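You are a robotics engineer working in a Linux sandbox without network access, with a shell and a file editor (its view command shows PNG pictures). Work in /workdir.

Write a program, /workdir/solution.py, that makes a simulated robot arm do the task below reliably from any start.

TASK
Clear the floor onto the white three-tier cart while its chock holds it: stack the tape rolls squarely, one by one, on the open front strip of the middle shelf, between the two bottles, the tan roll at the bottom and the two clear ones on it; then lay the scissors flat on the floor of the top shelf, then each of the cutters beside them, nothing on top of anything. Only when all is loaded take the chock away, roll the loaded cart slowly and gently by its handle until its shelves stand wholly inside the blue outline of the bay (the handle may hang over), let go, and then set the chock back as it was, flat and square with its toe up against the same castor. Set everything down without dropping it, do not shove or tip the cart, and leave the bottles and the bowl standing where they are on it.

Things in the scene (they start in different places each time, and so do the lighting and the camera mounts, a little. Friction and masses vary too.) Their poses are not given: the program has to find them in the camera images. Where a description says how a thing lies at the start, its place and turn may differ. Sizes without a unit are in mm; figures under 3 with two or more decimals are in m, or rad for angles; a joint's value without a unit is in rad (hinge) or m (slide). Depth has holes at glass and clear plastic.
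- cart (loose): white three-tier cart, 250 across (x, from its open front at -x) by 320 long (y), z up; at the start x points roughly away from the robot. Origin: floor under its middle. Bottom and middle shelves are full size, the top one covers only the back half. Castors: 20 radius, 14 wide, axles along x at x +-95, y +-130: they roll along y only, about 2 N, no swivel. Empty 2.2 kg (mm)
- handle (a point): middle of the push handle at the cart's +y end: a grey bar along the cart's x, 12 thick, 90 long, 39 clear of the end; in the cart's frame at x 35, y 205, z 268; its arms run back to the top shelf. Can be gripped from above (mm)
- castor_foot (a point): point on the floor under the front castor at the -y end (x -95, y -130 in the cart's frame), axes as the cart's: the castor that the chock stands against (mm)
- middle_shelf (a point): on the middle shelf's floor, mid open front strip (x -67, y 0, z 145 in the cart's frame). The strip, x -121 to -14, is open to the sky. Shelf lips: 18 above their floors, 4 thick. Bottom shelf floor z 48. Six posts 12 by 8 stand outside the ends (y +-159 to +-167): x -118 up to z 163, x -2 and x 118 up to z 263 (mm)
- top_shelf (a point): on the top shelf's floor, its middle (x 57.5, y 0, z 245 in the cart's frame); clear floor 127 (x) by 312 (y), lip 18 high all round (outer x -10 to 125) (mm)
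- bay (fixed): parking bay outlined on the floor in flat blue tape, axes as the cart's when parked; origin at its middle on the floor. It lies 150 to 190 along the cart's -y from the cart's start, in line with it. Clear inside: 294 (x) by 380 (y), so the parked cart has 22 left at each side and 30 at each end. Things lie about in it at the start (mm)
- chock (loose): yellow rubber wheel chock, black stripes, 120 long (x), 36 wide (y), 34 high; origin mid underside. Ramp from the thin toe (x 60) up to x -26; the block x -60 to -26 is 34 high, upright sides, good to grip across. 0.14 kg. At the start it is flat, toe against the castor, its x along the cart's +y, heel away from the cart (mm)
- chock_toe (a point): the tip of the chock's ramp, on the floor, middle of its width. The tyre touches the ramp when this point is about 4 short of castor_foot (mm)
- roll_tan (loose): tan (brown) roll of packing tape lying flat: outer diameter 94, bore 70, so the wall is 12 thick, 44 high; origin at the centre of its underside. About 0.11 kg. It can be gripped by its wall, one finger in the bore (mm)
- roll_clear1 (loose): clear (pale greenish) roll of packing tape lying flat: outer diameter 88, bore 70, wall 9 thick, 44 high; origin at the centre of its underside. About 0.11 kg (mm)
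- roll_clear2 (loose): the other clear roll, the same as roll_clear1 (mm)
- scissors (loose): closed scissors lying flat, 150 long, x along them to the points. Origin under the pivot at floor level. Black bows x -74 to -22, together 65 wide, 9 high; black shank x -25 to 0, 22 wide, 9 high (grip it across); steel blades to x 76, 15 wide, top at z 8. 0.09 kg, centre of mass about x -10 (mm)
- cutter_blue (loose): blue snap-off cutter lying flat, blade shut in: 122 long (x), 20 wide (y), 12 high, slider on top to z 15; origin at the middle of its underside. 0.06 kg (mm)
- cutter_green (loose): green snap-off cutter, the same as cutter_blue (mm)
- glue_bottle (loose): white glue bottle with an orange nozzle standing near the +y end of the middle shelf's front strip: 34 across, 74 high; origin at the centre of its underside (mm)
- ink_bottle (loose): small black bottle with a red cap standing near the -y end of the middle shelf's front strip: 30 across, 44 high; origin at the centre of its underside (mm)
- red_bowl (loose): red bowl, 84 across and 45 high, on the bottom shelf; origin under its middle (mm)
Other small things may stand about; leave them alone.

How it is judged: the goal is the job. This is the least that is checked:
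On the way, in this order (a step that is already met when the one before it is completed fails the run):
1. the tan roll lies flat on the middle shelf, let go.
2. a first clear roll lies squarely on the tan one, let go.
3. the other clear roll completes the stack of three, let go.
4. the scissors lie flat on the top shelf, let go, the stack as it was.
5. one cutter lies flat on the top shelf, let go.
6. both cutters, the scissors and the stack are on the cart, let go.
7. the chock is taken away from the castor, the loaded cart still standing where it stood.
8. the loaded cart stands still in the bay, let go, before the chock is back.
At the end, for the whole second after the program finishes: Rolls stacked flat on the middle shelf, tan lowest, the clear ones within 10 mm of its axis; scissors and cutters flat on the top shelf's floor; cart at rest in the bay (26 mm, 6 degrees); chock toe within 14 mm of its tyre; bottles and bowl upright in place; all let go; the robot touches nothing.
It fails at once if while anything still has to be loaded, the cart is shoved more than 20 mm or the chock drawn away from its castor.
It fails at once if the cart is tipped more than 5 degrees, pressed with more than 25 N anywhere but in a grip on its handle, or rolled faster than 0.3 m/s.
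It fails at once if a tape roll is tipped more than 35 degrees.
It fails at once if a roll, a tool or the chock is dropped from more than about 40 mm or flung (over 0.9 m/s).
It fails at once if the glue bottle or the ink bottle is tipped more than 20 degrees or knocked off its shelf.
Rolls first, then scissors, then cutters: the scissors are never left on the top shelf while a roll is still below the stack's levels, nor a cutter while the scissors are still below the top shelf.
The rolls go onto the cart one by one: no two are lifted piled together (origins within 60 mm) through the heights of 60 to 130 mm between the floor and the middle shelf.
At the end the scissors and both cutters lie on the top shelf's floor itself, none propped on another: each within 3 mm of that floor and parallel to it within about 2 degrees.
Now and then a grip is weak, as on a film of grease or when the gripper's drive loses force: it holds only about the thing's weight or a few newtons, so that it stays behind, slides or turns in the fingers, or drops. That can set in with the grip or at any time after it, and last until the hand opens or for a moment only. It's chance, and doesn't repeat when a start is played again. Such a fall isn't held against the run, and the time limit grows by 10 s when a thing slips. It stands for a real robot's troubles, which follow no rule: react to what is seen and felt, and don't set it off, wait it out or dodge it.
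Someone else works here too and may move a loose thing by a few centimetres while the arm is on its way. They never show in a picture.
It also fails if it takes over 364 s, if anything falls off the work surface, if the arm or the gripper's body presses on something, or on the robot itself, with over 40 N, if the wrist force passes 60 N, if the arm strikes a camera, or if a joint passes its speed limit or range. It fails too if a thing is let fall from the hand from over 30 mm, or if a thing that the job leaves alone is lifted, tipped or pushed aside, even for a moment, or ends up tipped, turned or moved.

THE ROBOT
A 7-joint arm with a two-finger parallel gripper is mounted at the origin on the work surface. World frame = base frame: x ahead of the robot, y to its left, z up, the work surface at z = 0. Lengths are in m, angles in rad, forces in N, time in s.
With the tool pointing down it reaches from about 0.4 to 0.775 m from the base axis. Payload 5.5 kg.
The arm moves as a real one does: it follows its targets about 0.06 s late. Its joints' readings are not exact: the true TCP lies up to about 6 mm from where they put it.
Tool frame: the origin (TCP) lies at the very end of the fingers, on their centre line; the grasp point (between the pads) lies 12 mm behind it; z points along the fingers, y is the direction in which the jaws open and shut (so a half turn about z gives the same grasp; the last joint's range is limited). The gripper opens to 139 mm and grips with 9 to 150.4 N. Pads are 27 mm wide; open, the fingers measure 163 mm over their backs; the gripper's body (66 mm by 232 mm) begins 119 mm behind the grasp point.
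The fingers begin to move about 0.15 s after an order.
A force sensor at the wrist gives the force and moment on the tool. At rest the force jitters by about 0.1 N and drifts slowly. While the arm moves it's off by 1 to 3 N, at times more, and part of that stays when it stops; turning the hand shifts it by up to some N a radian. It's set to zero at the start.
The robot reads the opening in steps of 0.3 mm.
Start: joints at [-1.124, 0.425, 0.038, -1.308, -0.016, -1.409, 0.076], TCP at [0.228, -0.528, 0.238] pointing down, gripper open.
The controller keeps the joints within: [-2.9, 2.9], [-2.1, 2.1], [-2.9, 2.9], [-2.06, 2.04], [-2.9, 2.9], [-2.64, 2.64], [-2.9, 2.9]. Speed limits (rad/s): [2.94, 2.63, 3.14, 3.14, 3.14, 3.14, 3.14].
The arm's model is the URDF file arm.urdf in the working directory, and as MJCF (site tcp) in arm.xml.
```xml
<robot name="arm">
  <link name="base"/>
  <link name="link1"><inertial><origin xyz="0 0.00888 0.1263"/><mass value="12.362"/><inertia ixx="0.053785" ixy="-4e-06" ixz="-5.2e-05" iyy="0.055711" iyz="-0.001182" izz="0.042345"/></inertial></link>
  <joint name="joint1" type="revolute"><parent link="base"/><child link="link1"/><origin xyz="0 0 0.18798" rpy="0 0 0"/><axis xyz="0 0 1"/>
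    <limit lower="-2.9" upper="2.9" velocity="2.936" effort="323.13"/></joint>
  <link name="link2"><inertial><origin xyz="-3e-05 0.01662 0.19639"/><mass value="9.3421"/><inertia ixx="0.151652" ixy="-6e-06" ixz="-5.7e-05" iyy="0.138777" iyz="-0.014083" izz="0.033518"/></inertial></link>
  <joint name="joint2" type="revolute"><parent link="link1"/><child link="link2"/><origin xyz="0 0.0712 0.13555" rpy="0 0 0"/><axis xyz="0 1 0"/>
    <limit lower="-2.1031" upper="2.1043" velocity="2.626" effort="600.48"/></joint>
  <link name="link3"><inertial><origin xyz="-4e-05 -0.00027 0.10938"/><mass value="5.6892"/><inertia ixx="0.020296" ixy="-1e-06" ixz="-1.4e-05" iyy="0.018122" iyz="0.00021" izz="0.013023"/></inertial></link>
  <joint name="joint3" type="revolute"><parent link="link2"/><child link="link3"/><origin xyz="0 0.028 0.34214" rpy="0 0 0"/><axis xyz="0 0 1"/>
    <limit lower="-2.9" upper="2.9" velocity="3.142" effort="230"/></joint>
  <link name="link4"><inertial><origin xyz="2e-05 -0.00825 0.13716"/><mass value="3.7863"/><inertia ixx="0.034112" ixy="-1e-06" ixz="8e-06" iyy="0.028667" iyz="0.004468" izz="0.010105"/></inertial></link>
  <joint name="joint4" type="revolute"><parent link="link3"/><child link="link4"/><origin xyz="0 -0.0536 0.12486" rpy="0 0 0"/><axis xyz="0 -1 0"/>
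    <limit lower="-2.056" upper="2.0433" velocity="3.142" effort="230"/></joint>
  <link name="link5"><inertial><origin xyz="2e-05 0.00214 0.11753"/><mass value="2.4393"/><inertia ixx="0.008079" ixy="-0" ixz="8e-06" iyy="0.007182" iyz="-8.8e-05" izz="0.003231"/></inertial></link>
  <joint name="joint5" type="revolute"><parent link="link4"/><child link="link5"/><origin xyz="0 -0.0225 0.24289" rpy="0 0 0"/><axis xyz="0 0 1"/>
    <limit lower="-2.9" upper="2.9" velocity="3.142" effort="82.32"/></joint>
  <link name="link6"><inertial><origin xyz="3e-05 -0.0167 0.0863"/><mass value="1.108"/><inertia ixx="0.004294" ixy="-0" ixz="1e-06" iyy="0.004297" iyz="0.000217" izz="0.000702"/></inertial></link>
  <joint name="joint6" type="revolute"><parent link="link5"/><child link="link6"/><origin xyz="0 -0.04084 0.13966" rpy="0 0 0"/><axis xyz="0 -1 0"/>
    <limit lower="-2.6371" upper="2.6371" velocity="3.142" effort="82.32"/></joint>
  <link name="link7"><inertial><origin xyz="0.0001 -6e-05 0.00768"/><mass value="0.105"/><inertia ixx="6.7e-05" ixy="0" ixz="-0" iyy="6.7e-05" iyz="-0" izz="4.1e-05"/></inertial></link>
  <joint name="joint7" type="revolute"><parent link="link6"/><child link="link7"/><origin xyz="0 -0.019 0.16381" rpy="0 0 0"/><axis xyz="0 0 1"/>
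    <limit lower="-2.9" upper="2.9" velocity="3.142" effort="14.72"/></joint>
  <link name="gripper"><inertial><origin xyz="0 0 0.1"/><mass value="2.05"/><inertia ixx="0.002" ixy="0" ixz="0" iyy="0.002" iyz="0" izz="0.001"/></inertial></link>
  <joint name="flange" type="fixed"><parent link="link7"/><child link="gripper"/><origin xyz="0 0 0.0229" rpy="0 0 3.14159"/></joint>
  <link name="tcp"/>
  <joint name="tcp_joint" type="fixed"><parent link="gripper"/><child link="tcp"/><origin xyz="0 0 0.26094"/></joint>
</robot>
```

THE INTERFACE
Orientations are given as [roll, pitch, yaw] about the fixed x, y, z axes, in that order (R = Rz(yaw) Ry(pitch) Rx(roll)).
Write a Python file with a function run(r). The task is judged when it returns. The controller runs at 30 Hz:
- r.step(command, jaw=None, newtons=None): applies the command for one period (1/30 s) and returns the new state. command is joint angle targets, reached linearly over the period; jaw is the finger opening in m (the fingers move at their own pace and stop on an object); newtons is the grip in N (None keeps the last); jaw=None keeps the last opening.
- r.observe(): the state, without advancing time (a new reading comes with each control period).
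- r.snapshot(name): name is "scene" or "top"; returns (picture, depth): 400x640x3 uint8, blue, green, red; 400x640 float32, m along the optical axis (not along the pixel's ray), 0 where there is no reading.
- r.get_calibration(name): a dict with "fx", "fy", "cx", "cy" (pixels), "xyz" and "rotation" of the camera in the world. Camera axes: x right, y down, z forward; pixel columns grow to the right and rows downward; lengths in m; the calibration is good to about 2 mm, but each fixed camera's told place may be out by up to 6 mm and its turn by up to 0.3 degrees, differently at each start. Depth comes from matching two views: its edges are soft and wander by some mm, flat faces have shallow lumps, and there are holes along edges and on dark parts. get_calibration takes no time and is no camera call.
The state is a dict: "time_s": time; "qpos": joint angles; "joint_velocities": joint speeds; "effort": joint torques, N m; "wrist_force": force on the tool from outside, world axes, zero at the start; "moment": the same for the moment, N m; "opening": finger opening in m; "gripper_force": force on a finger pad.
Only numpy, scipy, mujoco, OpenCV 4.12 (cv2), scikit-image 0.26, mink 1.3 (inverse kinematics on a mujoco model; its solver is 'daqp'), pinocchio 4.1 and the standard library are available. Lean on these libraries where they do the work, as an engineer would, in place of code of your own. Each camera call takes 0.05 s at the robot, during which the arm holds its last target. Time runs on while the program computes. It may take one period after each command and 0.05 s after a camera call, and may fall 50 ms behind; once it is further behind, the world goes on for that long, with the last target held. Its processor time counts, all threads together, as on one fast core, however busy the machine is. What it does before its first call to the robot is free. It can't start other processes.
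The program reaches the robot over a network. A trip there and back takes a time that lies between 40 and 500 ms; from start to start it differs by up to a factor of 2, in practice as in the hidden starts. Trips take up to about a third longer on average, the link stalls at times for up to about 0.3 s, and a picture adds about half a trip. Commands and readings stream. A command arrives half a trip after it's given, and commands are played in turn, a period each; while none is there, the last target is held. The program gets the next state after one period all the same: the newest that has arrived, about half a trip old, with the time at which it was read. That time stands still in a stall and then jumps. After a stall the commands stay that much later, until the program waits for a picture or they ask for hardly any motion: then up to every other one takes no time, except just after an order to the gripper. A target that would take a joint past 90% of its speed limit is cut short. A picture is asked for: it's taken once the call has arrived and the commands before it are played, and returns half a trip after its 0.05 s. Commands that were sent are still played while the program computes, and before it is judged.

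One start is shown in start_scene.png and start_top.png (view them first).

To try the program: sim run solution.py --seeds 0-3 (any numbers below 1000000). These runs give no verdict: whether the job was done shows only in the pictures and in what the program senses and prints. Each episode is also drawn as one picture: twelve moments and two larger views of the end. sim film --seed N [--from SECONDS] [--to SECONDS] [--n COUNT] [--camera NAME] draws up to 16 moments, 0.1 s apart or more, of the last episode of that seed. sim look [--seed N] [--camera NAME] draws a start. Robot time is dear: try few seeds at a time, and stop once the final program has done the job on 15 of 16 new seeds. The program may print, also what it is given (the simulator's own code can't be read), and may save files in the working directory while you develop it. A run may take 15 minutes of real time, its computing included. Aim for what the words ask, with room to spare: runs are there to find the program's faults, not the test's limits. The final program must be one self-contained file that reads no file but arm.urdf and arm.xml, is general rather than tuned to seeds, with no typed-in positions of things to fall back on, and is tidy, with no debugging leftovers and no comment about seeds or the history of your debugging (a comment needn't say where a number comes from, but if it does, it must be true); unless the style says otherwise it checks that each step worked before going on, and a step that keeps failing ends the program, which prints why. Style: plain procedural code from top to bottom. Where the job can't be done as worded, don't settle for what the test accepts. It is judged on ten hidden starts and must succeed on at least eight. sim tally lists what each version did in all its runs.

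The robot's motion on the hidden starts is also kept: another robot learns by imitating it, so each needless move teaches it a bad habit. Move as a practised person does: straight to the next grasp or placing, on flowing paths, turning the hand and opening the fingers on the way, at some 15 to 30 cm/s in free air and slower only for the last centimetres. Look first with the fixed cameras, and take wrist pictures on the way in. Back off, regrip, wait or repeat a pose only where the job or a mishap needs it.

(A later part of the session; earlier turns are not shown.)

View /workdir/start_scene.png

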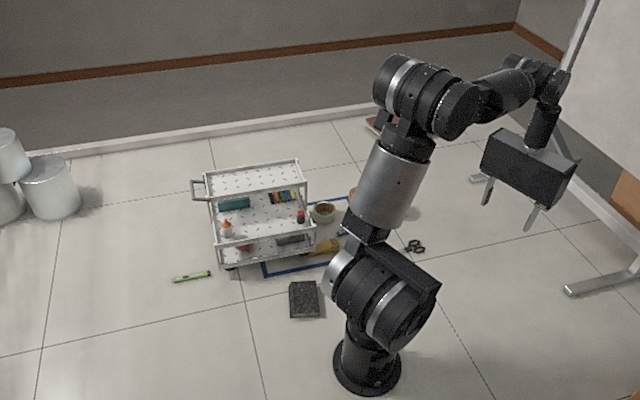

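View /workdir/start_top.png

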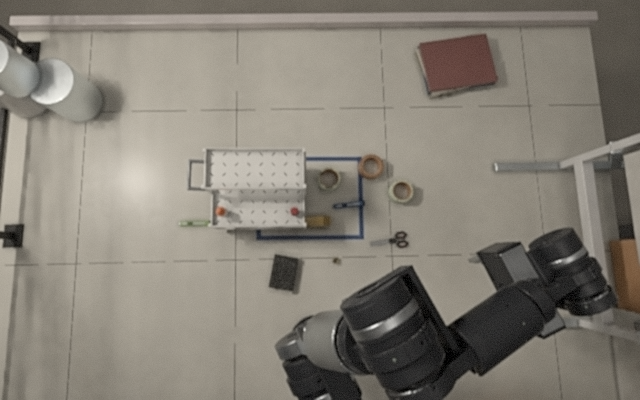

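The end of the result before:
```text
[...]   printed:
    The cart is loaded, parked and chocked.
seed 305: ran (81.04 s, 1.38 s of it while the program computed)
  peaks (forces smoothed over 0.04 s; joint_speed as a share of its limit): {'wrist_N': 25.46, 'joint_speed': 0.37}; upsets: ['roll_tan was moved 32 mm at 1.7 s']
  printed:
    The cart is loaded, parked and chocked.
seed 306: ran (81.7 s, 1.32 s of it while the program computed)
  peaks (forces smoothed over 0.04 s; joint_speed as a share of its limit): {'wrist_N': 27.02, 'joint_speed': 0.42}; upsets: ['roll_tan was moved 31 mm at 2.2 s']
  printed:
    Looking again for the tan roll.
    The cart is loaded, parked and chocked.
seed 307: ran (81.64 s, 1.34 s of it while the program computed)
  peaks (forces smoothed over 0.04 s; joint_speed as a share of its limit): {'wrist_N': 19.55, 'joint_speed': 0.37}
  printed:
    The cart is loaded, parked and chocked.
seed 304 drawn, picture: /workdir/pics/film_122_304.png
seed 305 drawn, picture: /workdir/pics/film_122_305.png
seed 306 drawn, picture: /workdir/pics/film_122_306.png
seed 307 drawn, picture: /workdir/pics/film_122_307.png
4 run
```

```bash
cd /workdir; sim run solution.py --seeds 308-311 | grep -v drawn; sim run solution.py --seeds 312-315 | grep -v drawn
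python - <<'E'
import cv2,glob,numpy as np
for k,(name,box) in enumerate((('top',(820,1000,200,420)),('scene',(820,1030,790,1040)))):
    o=[]
    for s in range(300,316):
        im=cv2.imread(glob.glob(f'pics/film_*_{s}.png')[-1])[box[0]:box[1],box[2]:box[3]]
        o.append(cv2.putText(cv2.resize(im,None,fx=2,fy=2,interpolation=2),str(s),(5,22),0,.8,(0,0,255),2))
    cv2.imwrite(f'pics/end_{name}.png',np.vstack([np.hstack(o[i:i+4]) for i in range(0,16,4)]))
E
```

View /workdir/pics/end_top.png

View /workdir/pics/end_scene.png

```text
seed 308: ran (80.28 s, 1.32 s of it while the program computed)
  peaks (forces smoothed over 0.04 s; joint_speed as a share of its limit): {'wrist_N': 28.08, 'joint_speed': 0.43}; upsets: ['roll_tan was moved 21 mm at 1.6 s']
  printed:
    Looking again for the tan roll.
    The cart is loaded, parked and chocked.
seed 309: ran (89.46 s, 1.42 s of it while the program computed)
  peaks (forces smoothed over 0.04 s; joint_speed as a share of its limit): {'wrist_N': 20.3, 'joint_speed': 0.36}
  printed:
    The chock is not out of the way.
    The cart is loaded, parked and chocked.
seed 310: ran (81.8 s, 1.31 s of it while the program computed)
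  peaks (forces smoothed over 0.04 s; joint_speed as a share of its limit): {'wrist_N': 21.48, 'joint_speed': 0.37}
  printed:
    The cart is loaded, parked and chocked.
seed 311: ran (80.08 s, 1.34 s of it while the program computed)
  peaks (forces smoothed over 0.04 s; joint_speed as a share of its limit): {'wrist_N': 30.32, 'joint_speed': 0.42}
  printed:
    The cart is loaded, parked and chocked.
4 run
seed 312: ran (79.18 s, 1.4 s of it while the program computed)
  peaks (forces smoothed over 0.04 s; joint_speed as a share of its limit): {'wrist_N': 26.02, 'joint_speed': 0.39}; upsets: ['roll_tan was moved 31 mm at 1.7 s']
  printed:
    The cart is loaded, parked and chocked.
seed 313: ran (85.64 s, 1.31 s of it while the program computed)
  peaks (forces smoothed over 0.04 s; joint_speed as a share of its limit): {'wrist_N': 23.55, 'joint_speed': 0.38}; upsets: ['roll_tan was moved 16 mm at 1.4 s']
  printed:
    Not loaded: the green cutter.
    The cart is loaded, parked and chocked.
seed 314: ran (85.63 s, 1.4 s of it while the program computed)
  peaks (forces smoothed over 0.04 s; joint_speed as a share of its limit): {'wrist_N': 24.15, 'joint_speed': 0.36}; upsets: ['roll_tan was moved 18 mm at 2.1 s']
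  printed:
    The cart is loaded, parked and chocked.
seed 315: ran (80.83 s, 1.36 s of it while the program computed)
  peaks (forces smoothed over 0.04 s; joint_speed as a share of its limit): {'wrist_N': 19.07, 'joint_speed': 0.36}
  printed:
    The cart is loaded, parked and chocked.
4 run
```

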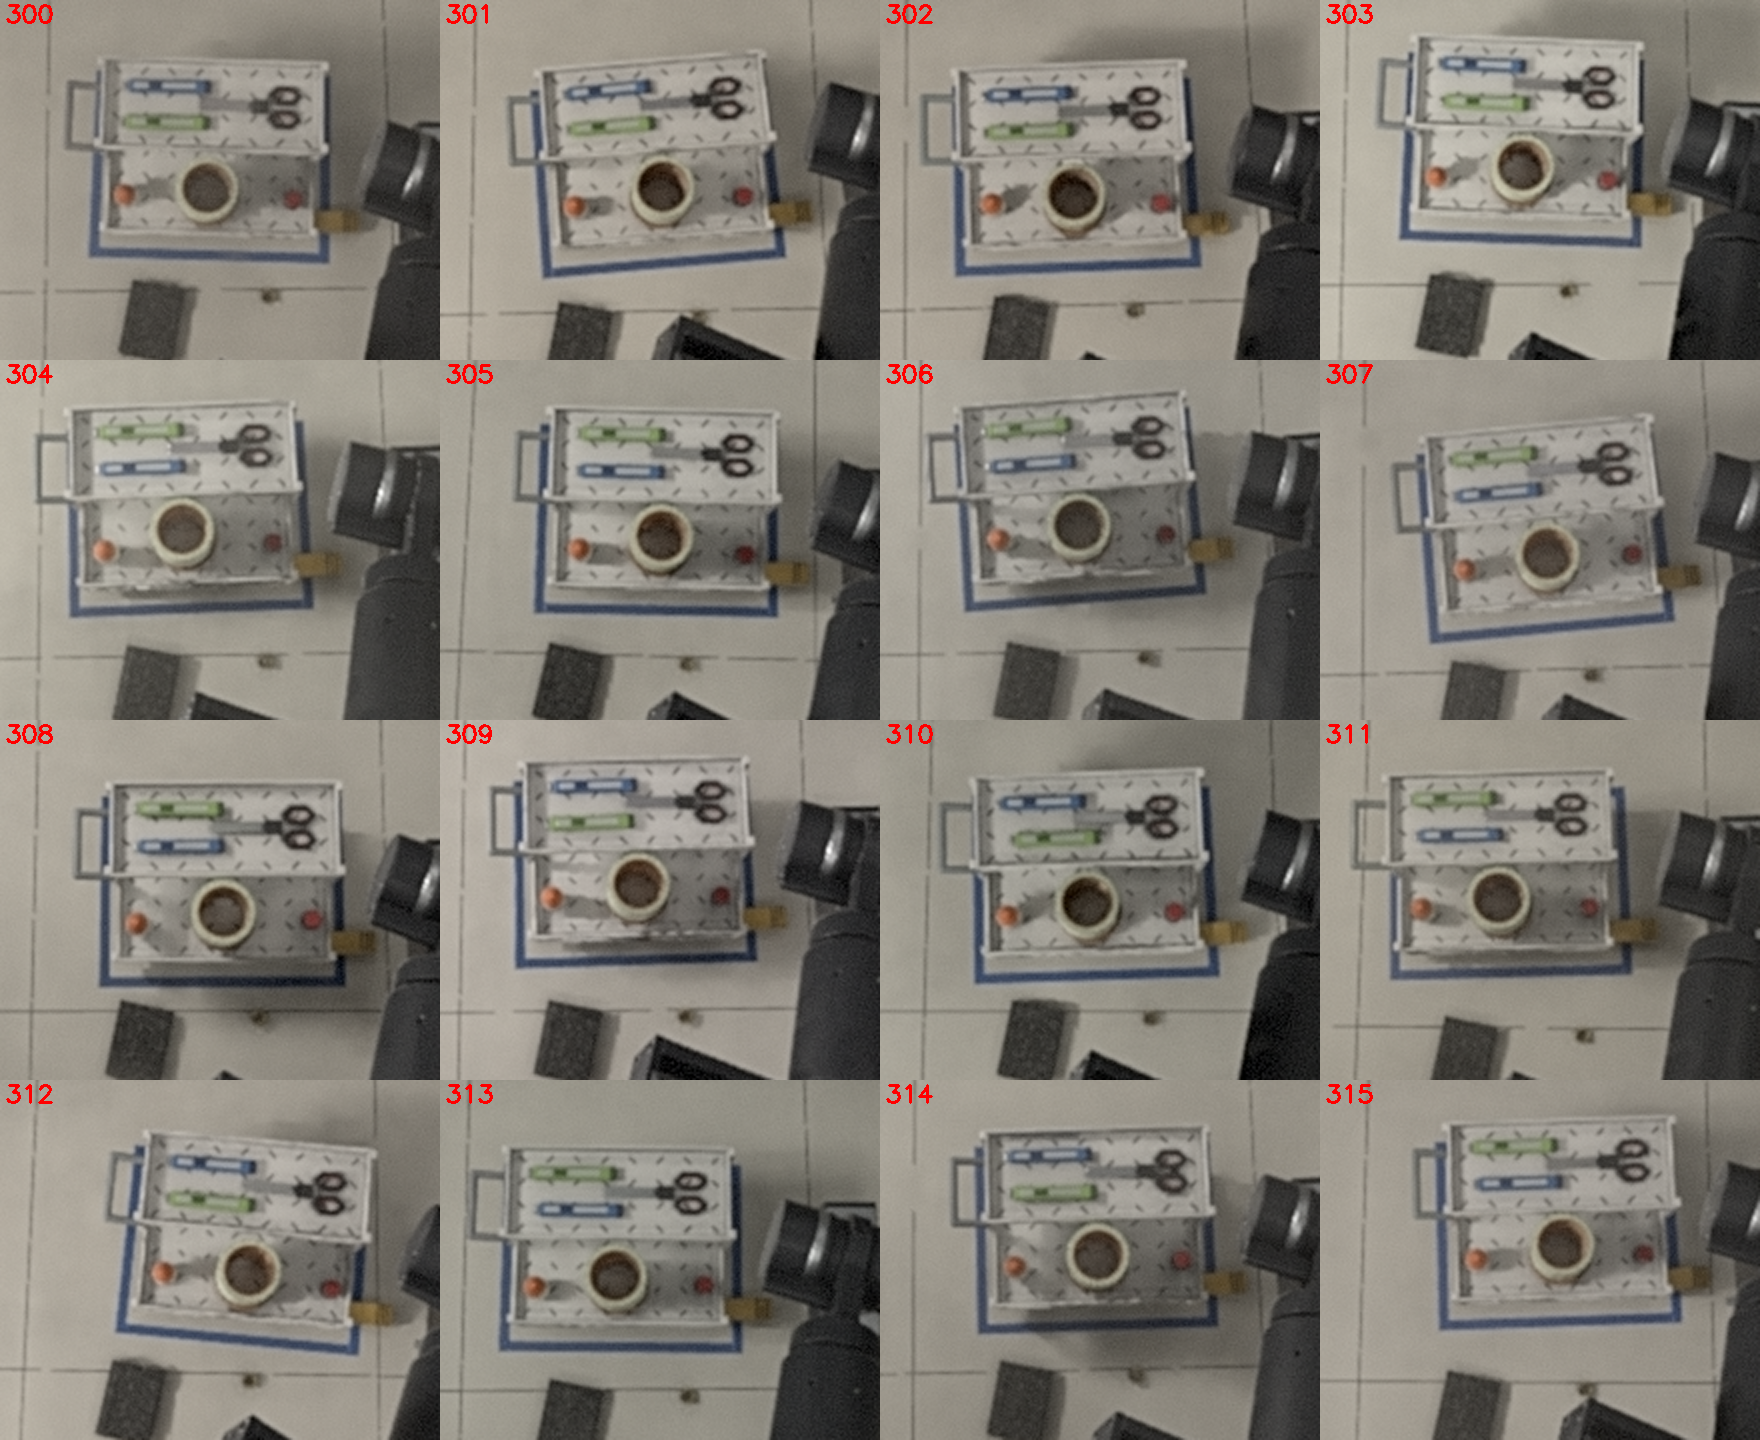

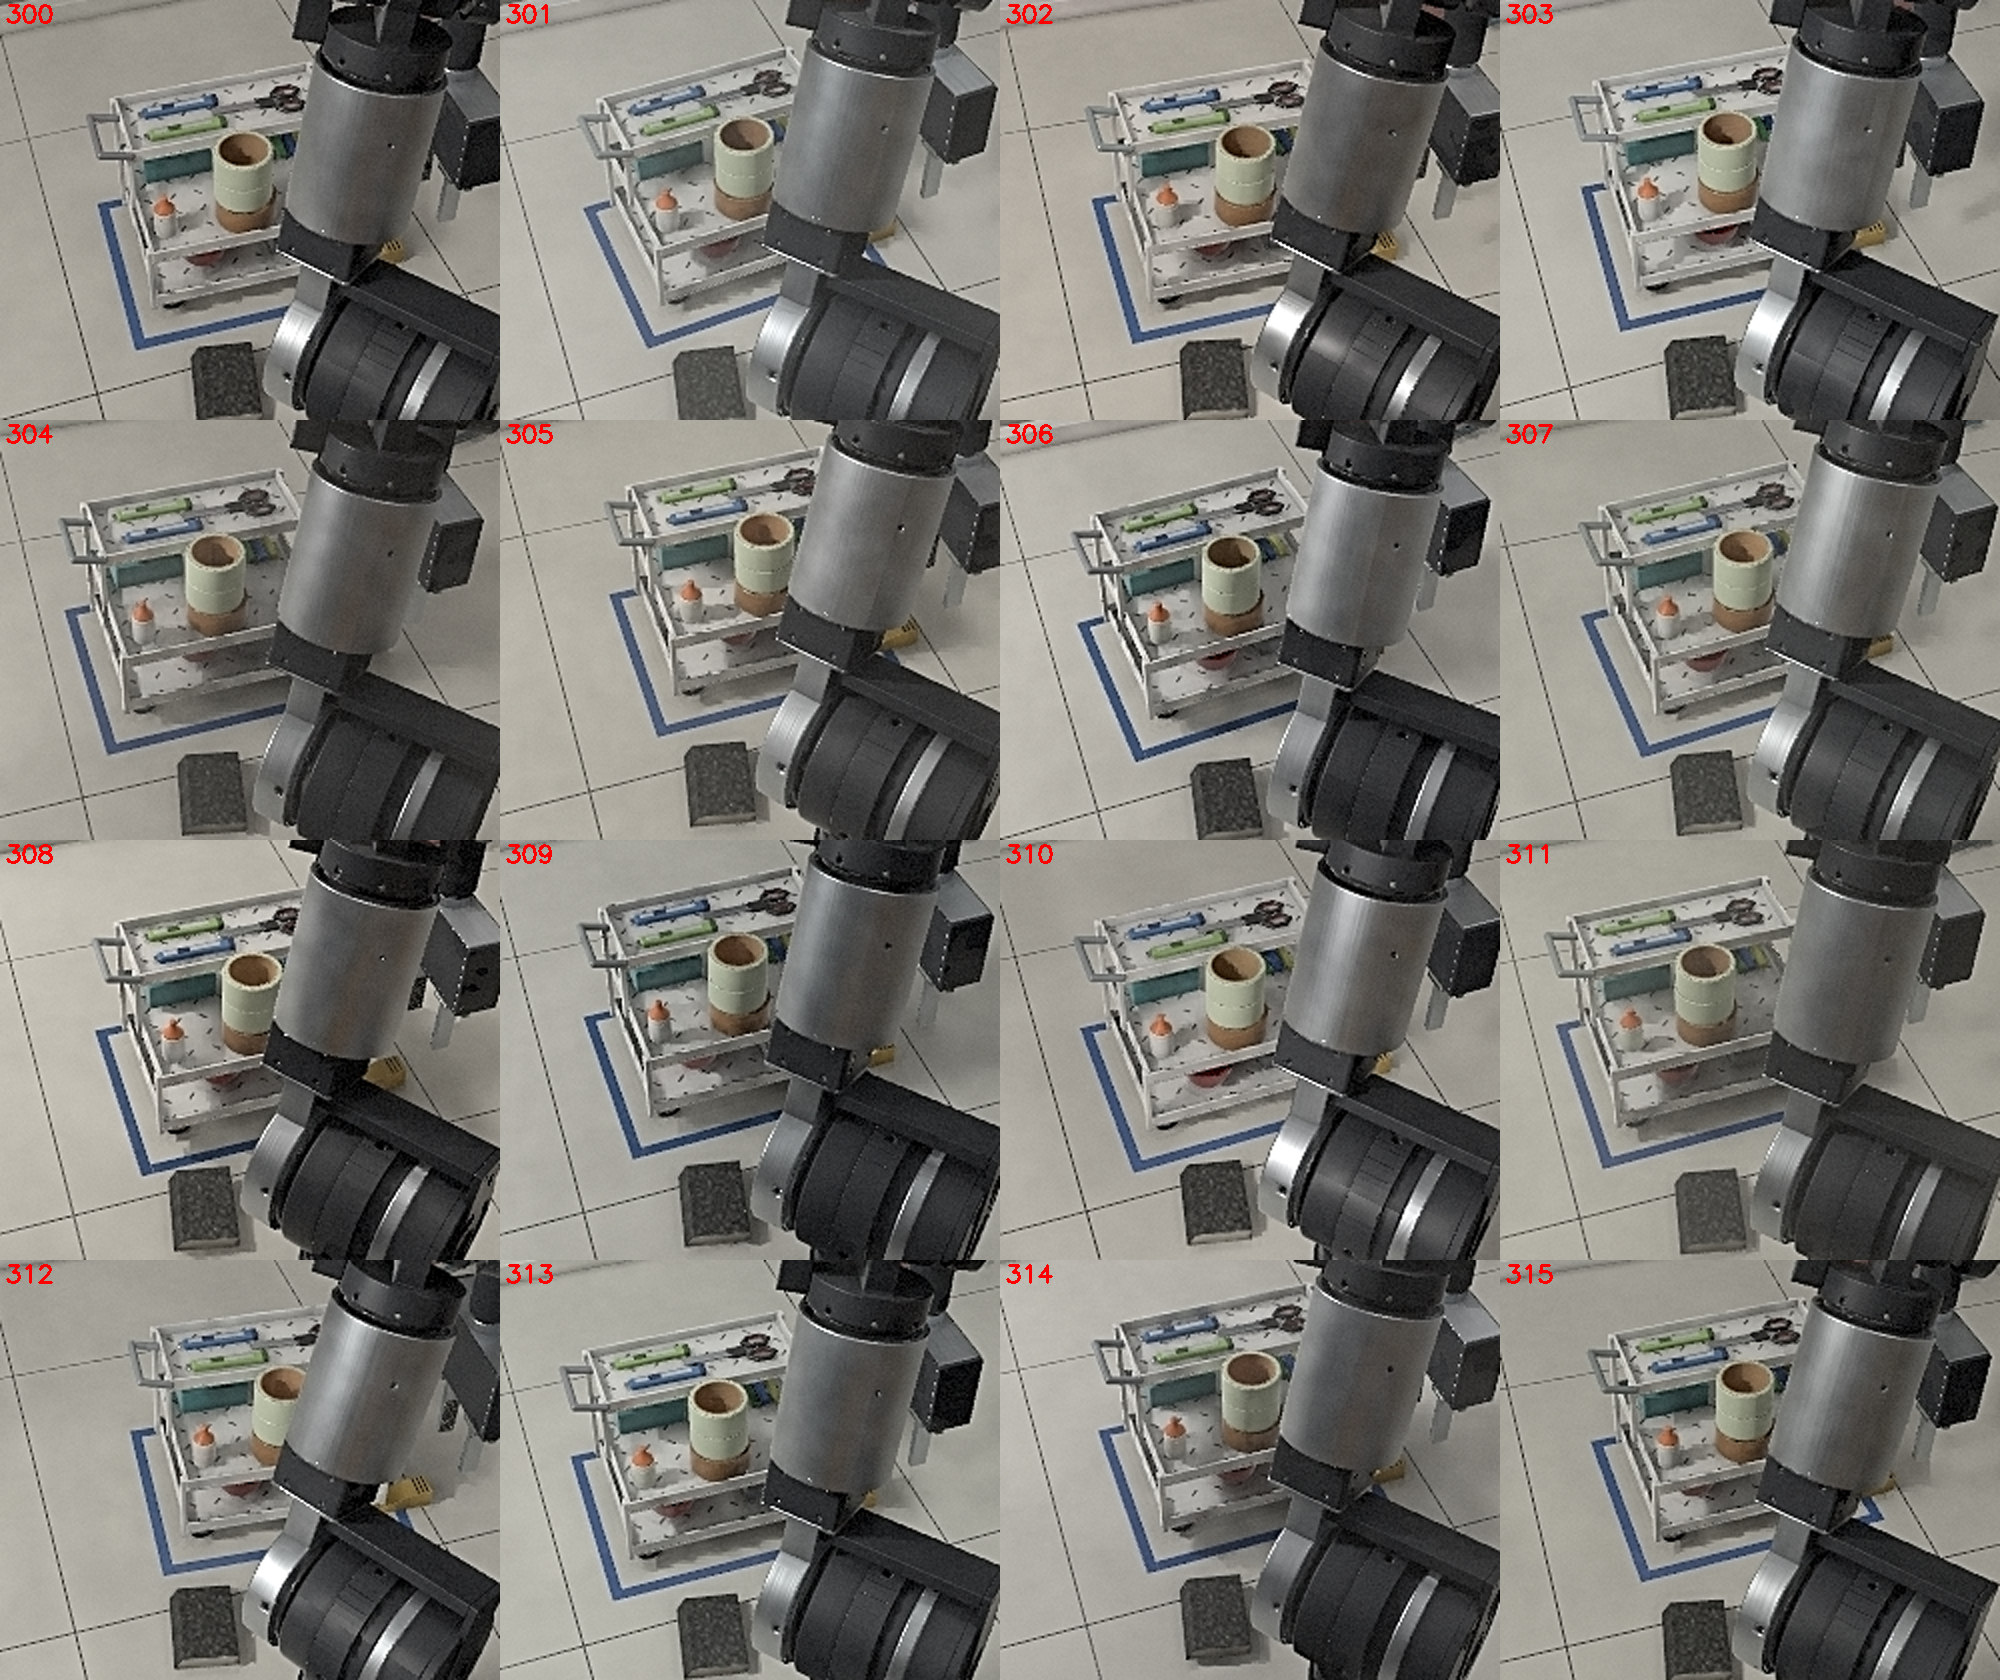

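```bash
cd /workdir; a=$(sim film --seed 309 --from 61 --to 68.5 --n 12 --camera top | awk '{print $2}'); b=$(sim film --seed 313 --from 40.5 --to 47 --n 12 --camera top| awk '{print $2}'); cp $a pics/a.png; cp $b pics/b.png; sim tally | tail -12; md5sum solution.py; grep -n -i "seed\|debug\|open(" solution.py
```

View /workdir/pics/a.png

View /workdir/pics/b.png

```text
version 8, dev/traced.py: 2 runs, on seeds 10-11; peak wrist force 5 N, highest fall 0 mm, largest shift of a thing to be left alone 0 mm
version 9, dev/traced.py: 2 runs, on seeds 10-11; peak wrist force 60 N, highest fall 91 mm, largest shift of a thing to be left alone 0 mm
version 10, dev/traced.py: 4 runs, on seeds 11-14; peak wrist force 24 N, highest fall 1 mm, largest shift of a thing to be left alone 0 mm
version 11, dev/traced.py: 1 runs, on seeds 13; peak wrist force 23 N, highest fall 0 mm, largest shift of a thing to be left alone 0 mm
version 12, solution.py: 8 runs, on seeds 100-107; peak wrist force 26 N, highest fall 0 mm, largest shift of a thing to be left alone 0 mm
version 13, dev/cap.py: 62 runs, on seeds 102-103,200-259; peak wrist force 0 N, highest fall 0 mm, largest shift of a thing to be left alone 0 mm
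version 14, dev/traced.py: 2 runs, on seeds 102-103; peak wrist force 22 N, highest fall 0 mm, largest shift of a thing to be left alone 0 mm
version 15, dev/traced.py: 2 runs, on seeds 102,219; peak wrist force 24 N, highest fall 0 mm, largest shift of a thing to be left alone 0 mm
version 16, dev/traced.py: 3 runs, on seeds 102,208,252; peak wrist force 26 N, highest fall 0 mm, largest shift of a thing to be left alone 0 mm
version 17, dev/traced.py: 1 runs, on seeds 102; peak wrist force 48 N, highest fall 0 mm, largest shift of a thing to be left alone 0 mm
version 18, dev/traced.py: 1 runs, on seeds 102; peak wrist force 25 N, highest fall 0 mm, largest shift of a thing to be left alone 0 mm
version 19, solution.py as it stands: 16 runs, on seeds 300-315; peak wrist force 30 N, highest fall 0 mm, largest shift of a thing to be left alone 0 mm
e4e2944a409dbed21c73ac97127a6928  solution.py
```

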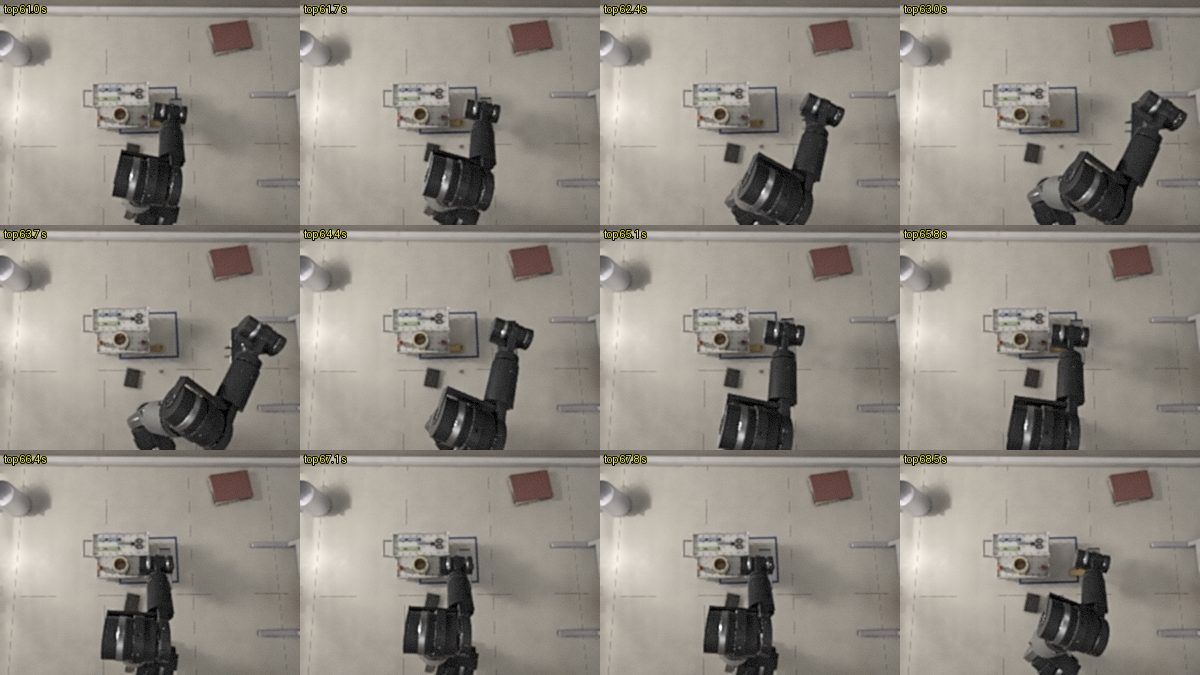

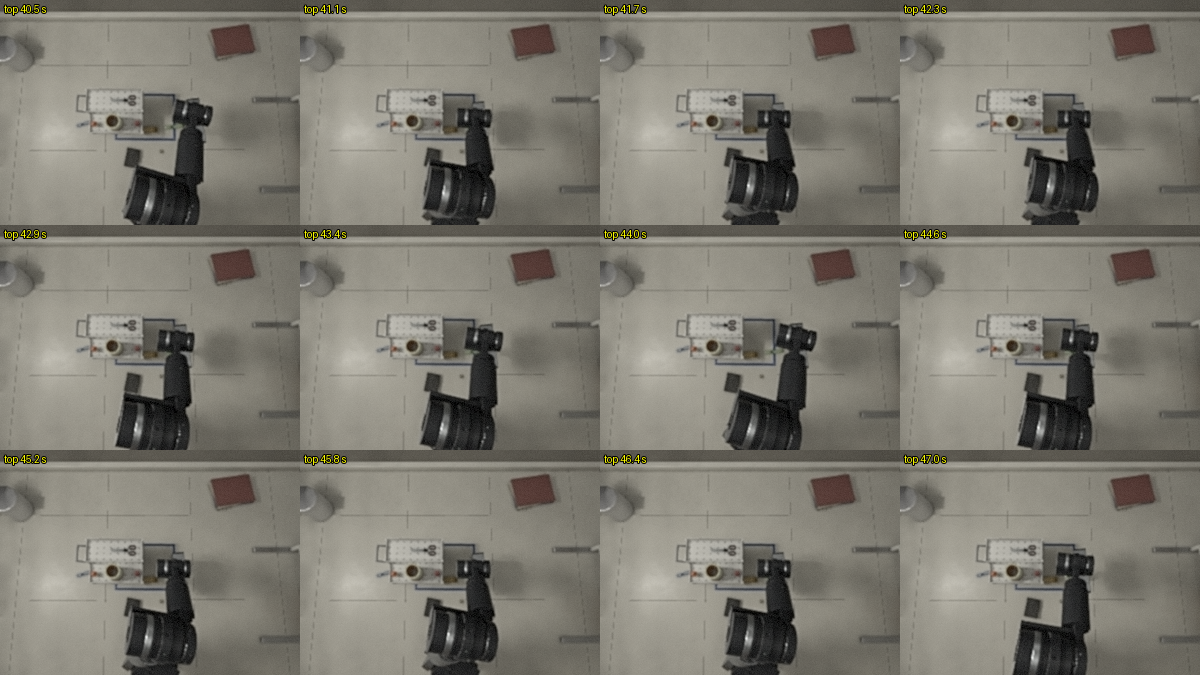

